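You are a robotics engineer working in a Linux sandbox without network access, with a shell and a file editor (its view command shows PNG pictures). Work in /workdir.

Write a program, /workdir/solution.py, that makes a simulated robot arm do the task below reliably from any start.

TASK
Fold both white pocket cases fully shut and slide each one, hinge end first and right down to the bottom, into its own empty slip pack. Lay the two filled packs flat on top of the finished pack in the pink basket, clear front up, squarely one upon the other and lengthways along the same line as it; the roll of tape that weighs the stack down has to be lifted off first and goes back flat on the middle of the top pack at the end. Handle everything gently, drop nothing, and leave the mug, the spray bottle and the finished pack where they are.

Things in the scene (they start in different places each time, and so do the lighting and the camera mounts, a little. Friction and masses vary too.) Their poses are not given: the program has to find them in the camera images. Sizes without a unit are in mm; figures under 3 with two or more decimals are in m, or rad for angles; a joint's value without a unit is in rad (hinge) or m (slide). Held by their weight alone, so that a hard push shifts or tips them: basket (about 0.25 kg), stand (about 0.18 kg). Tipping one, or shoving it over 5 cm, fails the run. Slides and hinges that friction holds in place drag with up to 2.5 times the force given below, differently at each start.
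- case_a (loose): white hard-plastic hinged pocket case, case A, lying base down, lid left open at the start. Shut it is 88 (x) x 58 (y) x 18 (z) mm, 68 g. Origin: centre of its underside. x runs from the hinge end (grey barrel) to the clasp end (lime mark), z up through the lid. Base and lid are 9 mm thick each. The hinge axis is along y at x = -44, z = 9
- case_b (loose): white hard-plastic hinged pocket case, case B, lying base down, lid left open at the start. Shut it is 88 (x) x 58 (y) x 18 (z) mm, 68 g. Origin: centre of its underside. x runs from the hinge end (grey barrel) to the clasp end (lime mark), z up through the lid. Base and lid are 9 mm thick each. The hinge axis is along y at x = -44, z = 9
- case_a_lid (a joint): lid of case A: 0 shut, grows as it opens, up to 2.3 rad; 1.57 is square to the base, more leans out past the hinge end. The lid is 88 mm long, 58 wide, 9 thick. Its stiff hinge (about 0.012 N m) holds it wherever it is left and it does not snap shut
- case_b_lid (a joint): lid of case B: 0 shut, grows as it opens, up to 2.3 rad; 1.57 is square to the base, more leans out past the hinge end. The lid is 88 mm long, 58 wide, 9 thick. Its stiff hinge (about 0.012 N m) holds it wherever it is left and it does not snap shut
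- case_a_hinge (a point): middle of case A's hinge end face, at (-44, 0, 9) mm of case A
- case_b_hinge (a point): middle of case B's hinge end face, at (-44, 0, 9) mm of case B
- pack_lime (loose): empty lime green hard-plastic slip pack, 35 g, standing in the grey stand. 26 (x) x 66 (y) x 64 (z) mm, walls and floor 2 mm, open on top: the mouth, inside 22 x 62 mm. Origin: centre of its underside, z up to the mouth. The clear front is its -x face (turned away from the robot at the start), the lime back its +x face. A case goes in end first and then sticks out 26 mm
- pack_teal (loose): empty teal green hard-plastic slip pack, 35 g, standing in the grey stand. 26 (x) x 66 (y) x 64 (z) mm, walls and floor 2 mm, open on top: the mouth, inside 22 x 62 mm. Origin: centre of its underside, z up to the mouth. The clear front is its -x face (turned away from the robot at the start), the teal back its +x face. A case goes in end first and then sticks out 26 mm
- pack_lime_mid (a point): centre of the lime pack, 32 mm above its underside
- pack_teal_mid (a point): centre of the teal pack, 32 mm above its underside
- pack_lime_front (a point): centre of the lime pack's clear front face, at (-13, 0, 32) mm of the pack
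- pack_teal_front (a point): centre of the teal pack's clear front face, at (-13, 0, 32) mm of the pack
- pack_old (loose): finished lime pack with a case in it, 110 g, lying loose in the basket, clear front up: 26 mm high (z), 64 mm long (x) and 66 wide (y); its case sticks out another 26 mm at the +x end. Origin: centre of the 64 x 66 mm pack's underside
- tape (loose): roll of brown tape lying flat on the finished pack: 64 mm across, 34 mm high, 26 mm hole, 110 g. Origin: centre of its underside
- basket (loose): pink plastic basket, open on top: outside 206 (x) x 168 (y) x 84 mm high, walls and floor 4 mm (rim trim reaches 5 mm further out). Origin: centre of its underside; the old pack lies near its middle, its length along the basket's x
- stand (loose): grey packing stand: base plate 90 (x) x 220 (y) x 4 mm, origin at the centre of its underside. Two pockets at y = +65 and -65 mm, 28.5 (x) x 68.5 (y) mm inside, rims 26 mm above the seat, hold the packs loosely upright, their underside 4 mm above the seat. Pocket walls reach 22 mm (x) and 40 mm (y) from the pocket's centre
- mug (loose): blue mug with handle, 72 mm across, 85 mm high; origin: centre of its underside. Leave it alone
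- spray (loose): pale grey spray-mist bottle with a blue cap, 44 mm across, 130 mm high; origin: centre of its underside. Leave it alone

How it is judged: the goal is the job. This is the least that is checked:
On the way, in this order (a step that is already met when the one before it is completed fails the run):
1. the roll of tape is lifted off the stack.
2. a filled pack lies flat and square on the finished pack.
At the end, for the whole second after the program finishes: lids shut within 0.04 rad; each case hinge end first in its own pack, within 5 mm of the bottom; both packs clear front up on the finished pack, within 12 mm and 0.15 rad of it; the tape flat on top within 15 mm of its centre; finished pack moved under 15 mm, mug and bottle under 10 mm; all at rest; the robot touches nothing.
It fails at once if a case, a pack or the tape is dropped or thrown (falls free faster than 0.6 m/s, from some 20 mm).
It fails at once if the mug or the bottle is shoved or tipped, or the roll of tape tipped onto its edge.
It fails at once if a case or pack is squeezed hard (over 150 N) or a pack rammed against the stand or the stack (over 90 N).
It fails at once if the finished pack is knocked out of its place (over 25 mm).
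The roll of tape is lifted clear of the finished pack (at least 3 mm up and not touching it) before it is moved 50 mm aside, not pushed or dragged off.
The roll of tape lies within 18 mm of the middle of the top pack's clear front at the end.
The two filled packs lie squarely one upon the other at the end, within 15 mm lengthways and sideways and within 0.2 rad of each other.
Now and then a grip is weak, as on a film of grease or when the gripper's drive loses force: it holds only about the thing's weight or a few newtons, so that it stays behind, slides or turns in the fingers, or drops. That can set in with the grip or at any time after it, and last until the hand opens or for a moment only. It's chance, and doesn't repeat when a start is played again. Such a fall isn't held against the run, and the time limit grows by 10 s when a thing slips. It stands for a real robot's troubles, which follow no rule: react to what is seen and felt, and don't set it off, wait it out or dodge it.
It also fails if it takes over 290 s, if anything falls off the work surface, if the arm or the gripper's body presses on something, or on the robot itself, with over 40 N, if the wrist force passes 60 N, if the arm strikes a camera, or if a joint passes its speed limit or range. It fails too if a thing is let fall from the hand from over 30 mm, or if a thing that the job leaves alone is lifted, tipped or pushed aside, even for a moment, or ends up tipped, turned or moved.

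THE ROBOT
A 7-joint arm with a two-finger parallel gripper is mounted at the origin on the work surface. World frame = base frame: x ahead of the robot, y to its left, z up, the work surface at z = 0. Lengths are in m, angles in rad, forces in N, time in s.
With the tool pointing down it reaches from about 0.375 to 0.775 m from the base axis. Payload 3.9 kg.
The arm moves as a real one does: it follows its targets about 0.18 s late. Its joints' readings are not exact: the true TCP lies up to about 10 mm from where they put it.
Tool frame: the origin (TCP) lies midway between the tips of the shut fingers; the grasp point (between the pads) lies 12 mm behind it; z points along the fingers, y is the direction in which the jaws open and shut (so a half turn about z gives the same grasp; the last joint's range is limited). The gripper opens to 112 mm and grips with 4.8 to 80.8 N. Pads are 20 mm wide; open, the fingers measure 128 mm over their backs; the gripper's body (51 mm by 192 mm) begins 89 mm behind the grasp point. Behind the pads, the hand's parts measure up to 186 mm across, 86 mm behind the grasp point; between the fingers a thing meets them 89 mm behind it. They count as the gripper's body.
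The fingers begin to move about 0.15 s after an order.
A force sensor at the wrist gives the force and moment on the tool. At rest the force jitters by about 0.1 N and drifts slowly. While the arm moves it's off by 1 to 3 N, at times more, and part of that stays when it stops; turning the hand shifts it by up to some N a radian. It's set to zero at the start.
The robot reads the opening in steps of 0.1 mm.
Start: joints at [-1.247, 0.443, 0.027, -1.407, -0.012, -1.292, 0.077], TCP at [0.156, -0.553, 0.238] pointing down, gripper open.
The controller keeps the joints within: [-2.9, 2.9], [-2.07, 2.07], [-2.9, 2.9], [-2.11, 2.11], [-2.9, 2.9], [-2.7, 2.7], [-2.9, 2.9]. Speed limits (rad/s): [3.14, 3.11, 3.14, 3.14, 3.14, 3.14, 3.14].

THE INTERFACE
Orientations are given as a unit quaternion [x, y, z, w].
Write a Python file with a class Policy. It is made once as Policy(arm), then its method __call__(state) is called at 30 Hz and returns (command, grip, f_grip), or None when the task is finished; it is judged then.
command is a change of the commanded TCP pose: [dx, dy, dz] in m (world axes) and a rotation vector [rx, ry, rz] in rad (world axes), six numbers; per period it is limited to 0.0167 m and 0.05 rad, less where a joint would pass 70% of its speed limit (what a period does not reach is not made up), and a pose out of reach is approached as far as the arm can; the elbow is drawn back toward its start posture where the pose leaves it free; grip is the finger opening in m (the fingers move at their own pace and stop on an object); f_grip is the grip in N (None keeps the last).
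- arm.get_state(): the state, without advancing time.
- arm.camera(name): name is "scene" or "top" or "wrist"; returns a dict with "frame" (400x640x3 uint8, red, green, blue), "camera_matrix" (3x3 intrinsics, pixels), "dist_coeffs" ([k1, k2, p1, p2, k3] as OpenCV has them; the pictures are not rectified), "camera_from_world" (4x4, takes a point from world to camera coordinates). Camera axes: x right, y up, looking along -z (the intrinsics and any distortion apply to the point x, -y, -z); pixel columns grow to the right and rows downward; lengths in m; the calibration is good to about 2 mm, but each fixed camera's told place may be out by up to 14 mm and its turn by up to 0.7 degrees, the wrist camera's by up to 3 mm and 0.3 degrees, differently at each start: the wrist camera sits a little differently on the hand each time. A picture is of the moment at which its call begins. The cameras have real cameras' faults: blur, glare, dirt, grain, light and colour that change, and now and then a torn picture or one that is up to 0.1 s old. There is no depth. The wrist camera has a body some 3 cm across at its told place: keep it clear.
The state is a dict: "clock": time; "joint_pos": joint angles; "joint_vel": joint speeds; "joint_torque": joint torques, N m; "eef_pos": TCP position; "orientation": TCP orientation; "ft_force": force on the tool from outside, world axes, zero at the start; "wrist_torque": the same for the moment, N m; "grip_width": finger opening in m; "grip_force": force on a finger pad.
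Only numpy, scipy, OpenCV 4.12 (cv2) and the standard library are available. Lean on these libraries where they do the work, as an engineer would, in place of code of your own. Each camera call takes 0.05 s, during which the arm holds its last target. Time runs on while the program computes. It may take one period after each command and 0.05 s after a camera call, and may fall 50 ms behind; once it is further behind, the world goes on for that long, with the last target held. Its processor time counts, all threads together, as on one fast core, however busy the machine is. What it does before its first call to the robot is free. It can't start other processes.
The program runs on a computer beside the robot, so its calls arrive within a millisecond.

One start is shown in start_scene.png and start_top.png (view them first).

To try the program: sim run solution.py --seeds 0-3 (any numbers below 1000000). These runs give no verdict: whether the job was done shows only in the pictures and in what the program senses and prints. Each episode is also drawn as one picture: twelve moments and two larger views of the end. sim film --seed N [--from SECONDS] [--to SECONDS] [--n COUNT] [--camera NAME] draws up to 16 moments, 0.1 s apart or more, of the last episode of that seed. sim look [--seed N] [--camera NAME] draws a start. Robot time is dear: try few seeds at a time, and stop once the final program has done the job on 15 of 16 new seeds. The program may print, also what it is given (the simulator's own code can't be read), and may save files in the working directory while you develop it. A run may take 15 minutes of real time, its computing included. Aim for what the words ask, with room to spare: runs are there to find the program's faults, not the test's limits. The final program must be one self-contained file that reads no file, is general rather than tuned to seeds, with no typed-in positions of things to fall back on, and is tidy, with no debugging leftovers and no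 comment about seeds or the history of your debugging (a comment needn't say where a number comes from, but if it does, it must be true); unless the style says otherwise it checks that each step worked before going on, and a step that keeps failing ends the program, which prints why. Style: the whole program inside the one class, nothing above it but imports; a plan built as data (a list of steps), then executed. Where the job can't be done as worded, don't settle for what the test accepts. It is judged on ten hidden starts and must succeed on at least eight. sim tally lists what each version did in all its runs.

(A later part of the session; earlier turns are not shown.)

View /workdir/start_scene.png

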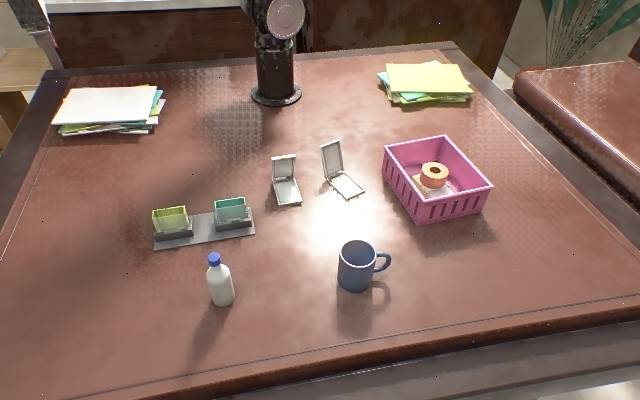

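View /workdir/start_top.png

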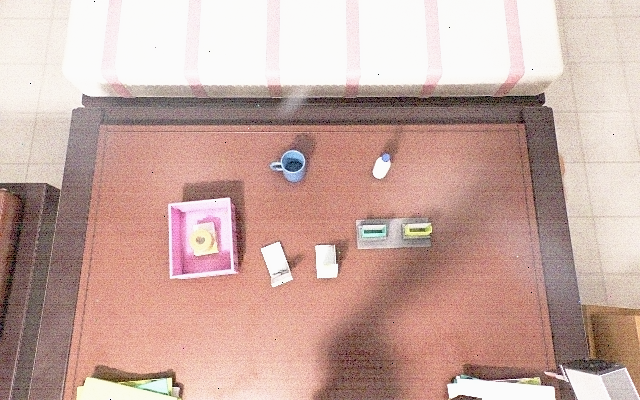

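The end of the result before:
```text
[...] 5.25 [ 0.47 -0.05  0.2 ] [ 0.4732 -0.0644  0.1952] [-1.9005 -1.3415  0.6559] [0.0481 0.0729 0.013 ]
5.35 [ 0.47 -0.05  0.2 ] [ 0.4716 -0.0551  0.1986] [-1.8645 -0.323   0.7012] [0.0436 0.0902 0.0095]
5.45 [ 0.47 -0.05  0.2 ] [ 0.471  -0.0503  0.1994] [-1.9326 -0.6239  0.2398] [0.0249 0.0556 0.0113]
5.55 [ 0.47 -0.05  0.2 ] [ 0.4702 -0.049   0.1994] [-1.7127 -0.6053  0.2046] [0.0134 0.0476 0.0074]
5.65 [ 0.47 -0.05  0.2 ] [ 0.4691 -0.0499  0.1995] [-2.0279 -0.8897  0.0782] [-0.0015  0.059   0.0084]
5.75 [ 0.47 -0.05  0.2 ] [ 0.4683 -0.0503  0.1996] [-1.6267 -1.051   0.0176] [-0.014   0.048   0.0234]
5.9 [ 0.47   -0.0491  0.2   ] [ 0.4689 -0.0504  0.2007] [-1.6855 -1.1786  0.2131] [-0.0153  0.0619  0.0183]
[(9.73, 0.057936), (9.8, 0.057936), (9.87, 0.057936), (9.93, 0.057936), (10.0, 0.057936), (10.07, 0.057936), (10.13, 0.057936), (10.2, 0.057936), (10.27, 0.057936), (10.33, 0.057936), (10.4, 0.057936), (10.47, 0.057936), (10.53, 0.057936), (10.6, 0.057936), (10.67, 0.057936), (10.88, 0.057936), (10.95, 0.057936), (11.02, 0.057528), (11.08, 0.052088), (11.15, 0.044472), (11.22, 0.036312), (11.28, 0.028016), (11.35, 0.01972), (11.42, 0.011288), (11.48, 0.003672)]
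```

```bash
cd /workdir; cat > dev/probe2.py <<'EOF'
import numpy as np, cv2, pickle, time
from scipy.spatial.transform import Rotation as R
class Policy:
    def __init__(s, arm):
        s.arm=arm; s.g=s.run(); s.log=[]; s.shots=[]; s.grip=0.112; s.p=None
    def __call__(s, st):
        s.st=st
        if s.p is None:
            s.p=np.array(st['eef_pos']); s.r=R.from_quat(st['orientation'])
        s.log.append((dict(st), s.p.copy(), s.r.as_quat()))
        try: c=next(s.g)
        except StopIteration:
            pickle.dump((s.log,s.shots),open('/workdir/data/probe2_%d.pkl'%time.time_ns(),'wb')); return None
        return c, s.grip, 20
    def move(s,p,r,v=0.22,w=15):
        p=np.array(p,float); p0=s.p.copy(); r0=s.r; rv=(r*r0.inv()).as_rotvec()
        T=max(np.linalg.norm(p-p0)/v,np.linalg.norm(rv)/0.7,0.4); n=int(T*30)
        for i in range(1,n+1):
            u=i/n; u=u*u*(3-2*u)
            pn=p0+(p-p0)*u; rn=R.from_rotvec(rv*u)*r0
            c=np.r_[pn-s.p,(rn*s.r.inv()).as_rotvec()]; s.p=pn; s.r=rn
            yield c
        for i in range(w): yield np.zeros(6)
    def shot(s,n):
        st=s.arm.get_state(); s.shots.append((n,[s.arm.camera(n) for i in range(3)],dict(st)))
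    def run(s):
        np.set_printoptions(suppress=True,precision=4,linewidth=150)
        for n in ('scene','top','wrist'): s.shot(n)
        base=R.from_euler('x',np.pi)
        for p in ([.52,-.26,.19],[.52,-.08,.19],[.52,.1,.19],[.52,.28,.19]):
            yield from s.move(p,base); s.shot('wrist')
        s.grip=0.08
        yield from s.move([.53,-.19,.17],R.from_euler('y',np.radians(28))*base); s.shot('wrist')
        yield from s.move([.53,-.31,.14],R.from_euler('y',np.radians(28))*base); s.shot('wrist')
        print(s.st['joint_pos'])
EOF
sim run dev/probe2.py --seeds 1-10 | grep -v peaks
```

```text
seed 1: ran (12.85 s)
  printed:
    [-0.4069  0.9485  0.0934 -0.8814 -0.235  -1.7756 -0.3289]
seed 2: ran (12.85 s)
  printed:
    [-0.4069  0.9485  0.0934 -0.8814 -0.235  -1.7756 -0.3289]
seed 3: ran (12.85 s)
  printed:
    [-0.4069  0.9485  0.0934 -0.8814 -0.235  -1.7756 -0.3289]
seed 4: ran (12.85 s)
  printed:
    [-0.4069  0.9485  0.0934 -0.8814 -0.235  -1.7756 -0.3289]
seed 5: ran (12.85 s)
  printed:
    [-0.407   0.9485  0.0934 -0.8814 -0.235  -1.7756 -0.3289]
seed 6: ran (12.85 s)
  printed:
    [-0.4069  0.9485  0.0934 -0.8814 -0.235  -1.7756 -0.3289]
seed 7: ran (12.85 s)
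  printed:
    [-0.407   0.9485  0.0934 -0.8814 -0.235  -1.7756 -0.3289]
seed 8: ran (12.85 s)
  printed:
    [-0.4069  0.9485  0.0934 -0.8814 -0.235  -1.7756 -0.3289]
seed 9: ran (12.85 s)
  printed:
    [-0.4069  0.9485  0.0934 -0.8814 -0.235  -1.7756 -0.3289]
seed 10: ran (12.85 s)
  printed:
    [-0.4069  0.9485  0.0934 -0.8814 -0.235  -1.7756 -0.3289]
seed 1 drawn, picture: /workdir/pics/film_11_1.png
seed 2 drawn, picture: /workdir/pics/film_11_2.png
seed 3 drawn, picture: /workdir/pics/film_11_3.png
seed 4 drawn, picture: /workdir/pics/film_11_4.png
seed 5 drawn, picture: /workdir/pics/film_11_5.png
seed 6 drawn, picture: /workdir/pics/film_11_6.png
seed 7 drawn, picture: /workdir/pics/film_11_7.png
seed 8 drawn, picture: /workdir/pics/film_11_8.png
seed 9 drawn, picture: /workdir/pics/film_11_9.png
seed 10 drawn, picture: /workdir/pics/film_11_10.png
10 run
```

```bash
cd /workdir; cat > dev/v2.py <<'EOF'
import pickle,glob,cv2,numpy as np
D=[pickle.load(open(f,'rb'))[1] for f in sorted(glob.glob('data/probe2*'))]
med=lambda s:np.median([c['frame'] for c in s[1]],0).astype(np.uint8)[...,::-1]
for k,rg in enumerate((range(0,5),range(5,10))):
    cv2.imwrite(f'm{k+1}.png',np.vstack([np.hstack([med(D[i][j])[:340] for j in (4,6,7)]) for i in rg]))
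for d in D:
    c=d[3][1][0];st=d[3][2]
    from scipy.spatial.transform import Rotation as R
    T=np.eye(4);T[:3,:3]=R.from_quat(st['orientation']).as_matrix();T[:3,3]=st['eef_pos']
    M=np.linalg.inv(T)@np.linalg.inv(c['camera_from_world']);print(M[:3,3].round(4),M[:3,2].round(3),c['camera_matrix'][[0,0,1],[0,2,2]].round(1),np.round(c['dist_coeffs'],3))
EOF
python3 dev/v2.py
```

View /workdir/m1.png

View /workdir/m2.png

```text
[ 0.0805  0.0146 -0.1921] [ 0.261  0.    -0.965] [389.9 322.2 198.9] [-0.055  0.063 -0.001  0.    -0.021]
[ 0.0805  0.0146 -0.1921] [ 0.261  0.    -0.965] [389.9 322.2 198.9] [-0.055  0.063 -0.001  0.    -0.021]
[ 0.0805  0.0146 -0.1921] [ 0.261  0.    -0.965] [389.9 322.2 198.9] [-0.055  0.063 -0.001  0.    -0.021]
[ 0.0805  0.0146 -0.1921] [ 0.261  0.    -0.965] [389.9 322.2 198.9] [-0.055  0.063 -0.001  0.    -0.021]
[ 0.0805  0.0146 -0.1921] [ 0.261  0.    -0.965] [389.9 322.2 198.9] [-0.055  0.063 -0.001  0.    -0.021]
[ 0.0805  0.0146 -0.1921] [ 0.261 -0.    -0.965] [389.9 322.2 198.9] [-0.055  0.063 -0.001  0.    -0.021]
[ 0.0805  0.0146 -0.1921] [ 0.261 -0.    -0.965] [389.9 322.2 198.9] [-0.055  0.063 -0.001  0.    -0.021]
[ 0.0805  0.0146 -0.1921] [ 0.261  0.    -0.965] [389.9 322.2 198.9] [-0.055  0.063 -0.001  0.    -0.021]
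[ 0.0805  0.0146 -0.1921] [ 0.261 -0.    -0.965] [389.9 322.2 198.9] [-0.055  0.063 -0.001  0.    -0.021]
[ 0.0805  0.0146 -0.1921] [ 0.261 -0.    -0.965] [389.9 322.2 198.9] [-0.055  0.063 -0.001  0.    -0.021]
```

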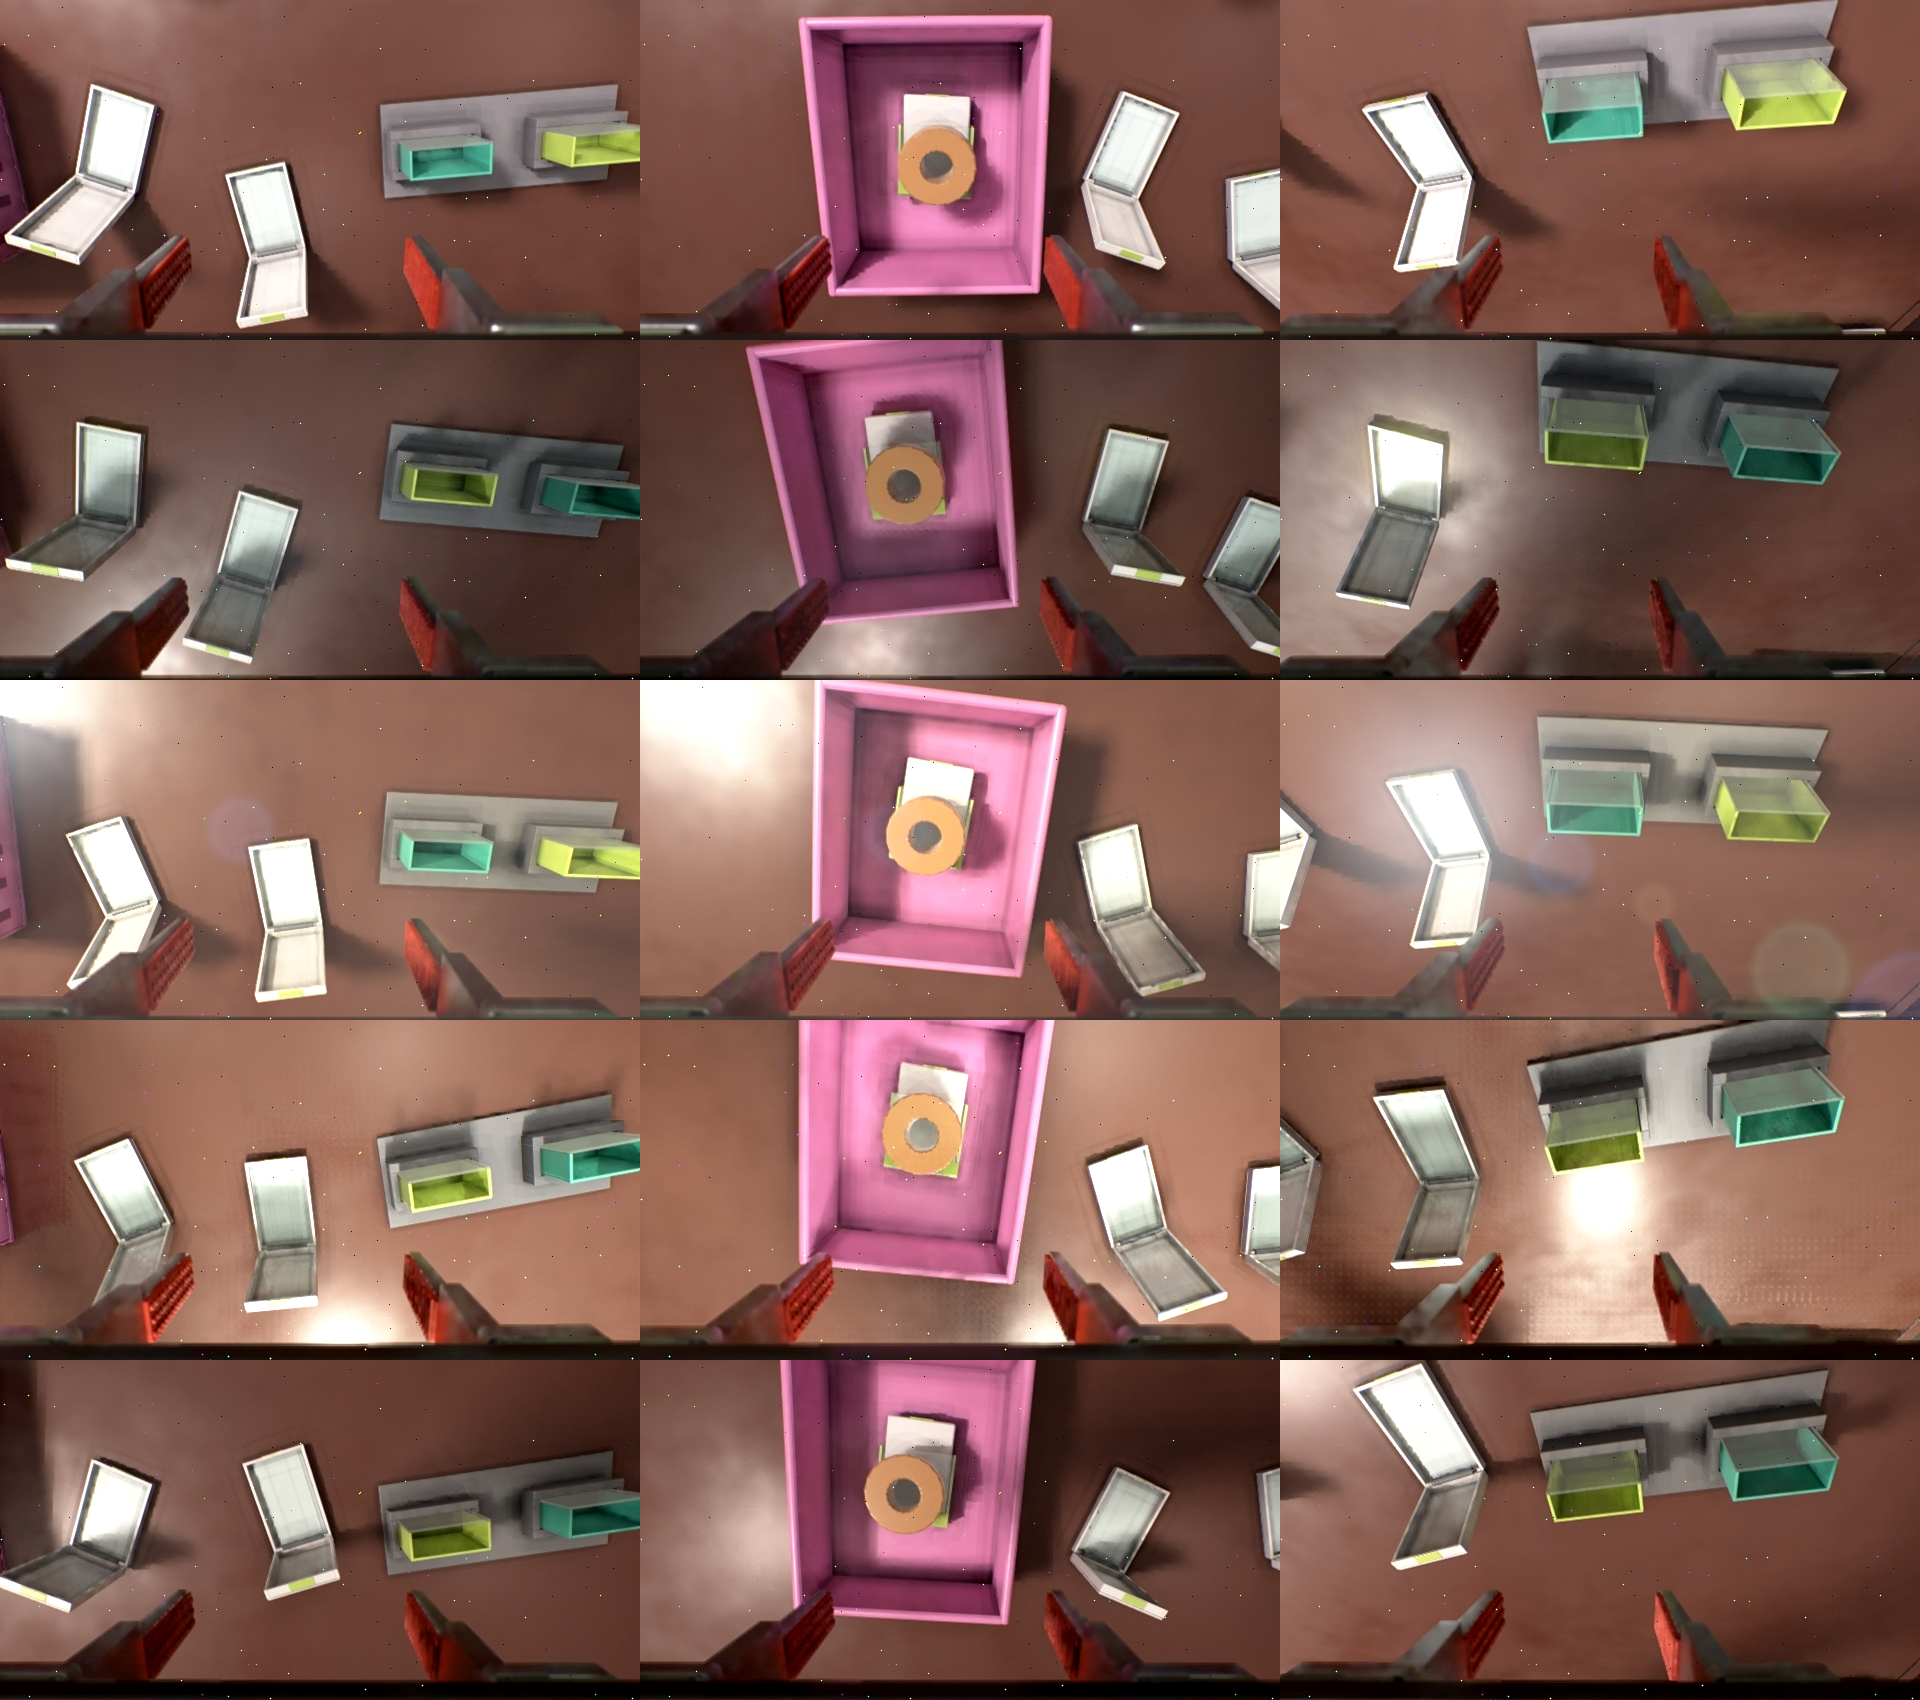

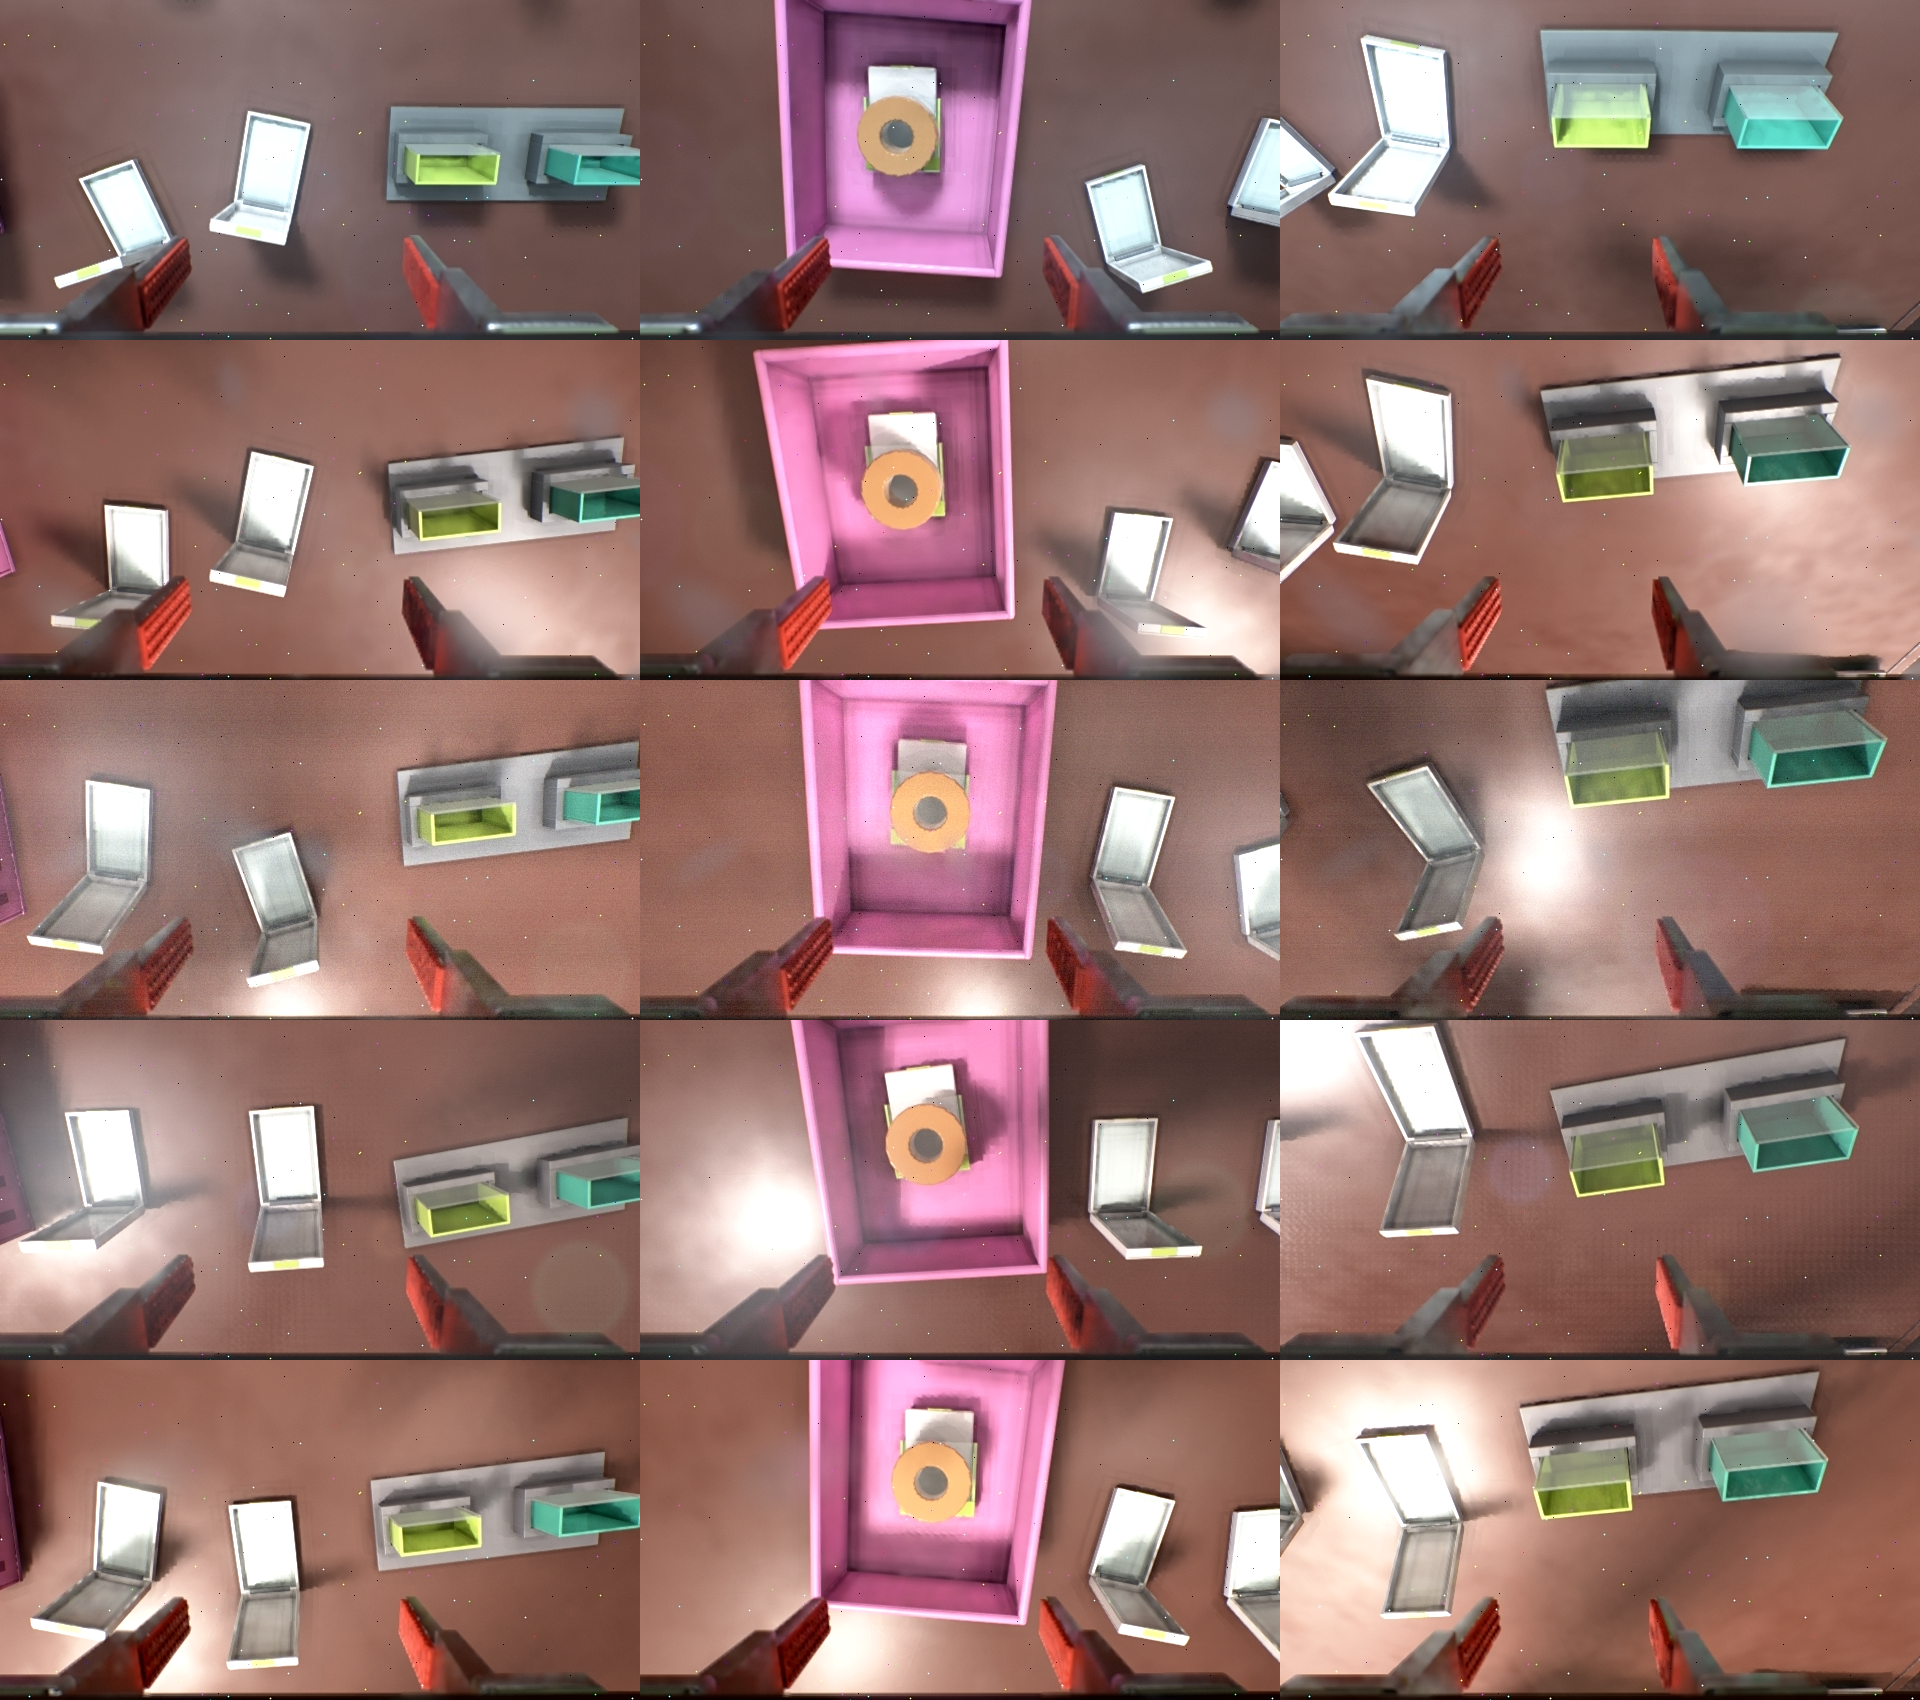

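```bash
cd /workdir; cat > dev/v3.py <<'EOF'
import pickle,glob,cv2,numpy as np
D=[pickle.load(open(f,'rb'))[1] for f in sorted(glob.glob('data/probe2*'))]
med=lambda s:np.median([c['frame'] for c in s[1]],0).astype(np.uint8)[...,::-1]
z=lambda I,k:cv2.resize(I,None,fx=k,fy=k,interpolation=cv2.INTER_CUBIC)
cv2.imwrite('m1.png',np.vstack([z(med(D[i][j])[225:345,80:520],4) for i,j in ((0,3),(5,3),(2,8),(0,2))]))
cv2.imwrite('m2.png',np.vstack([np.hstack([z(med(D[1][4])[70:330,0:320],3),z(med(D[0][8])[0:260,180:500],3)]),np.hstack([z(med(D[5][6])[20:280,140:460],3),z(med(D[5][7])[10:270,30:350],3)])]))
EOF
python3 dev/v3.py
```

View /workdir/m1.png

View /workdir/m2.png

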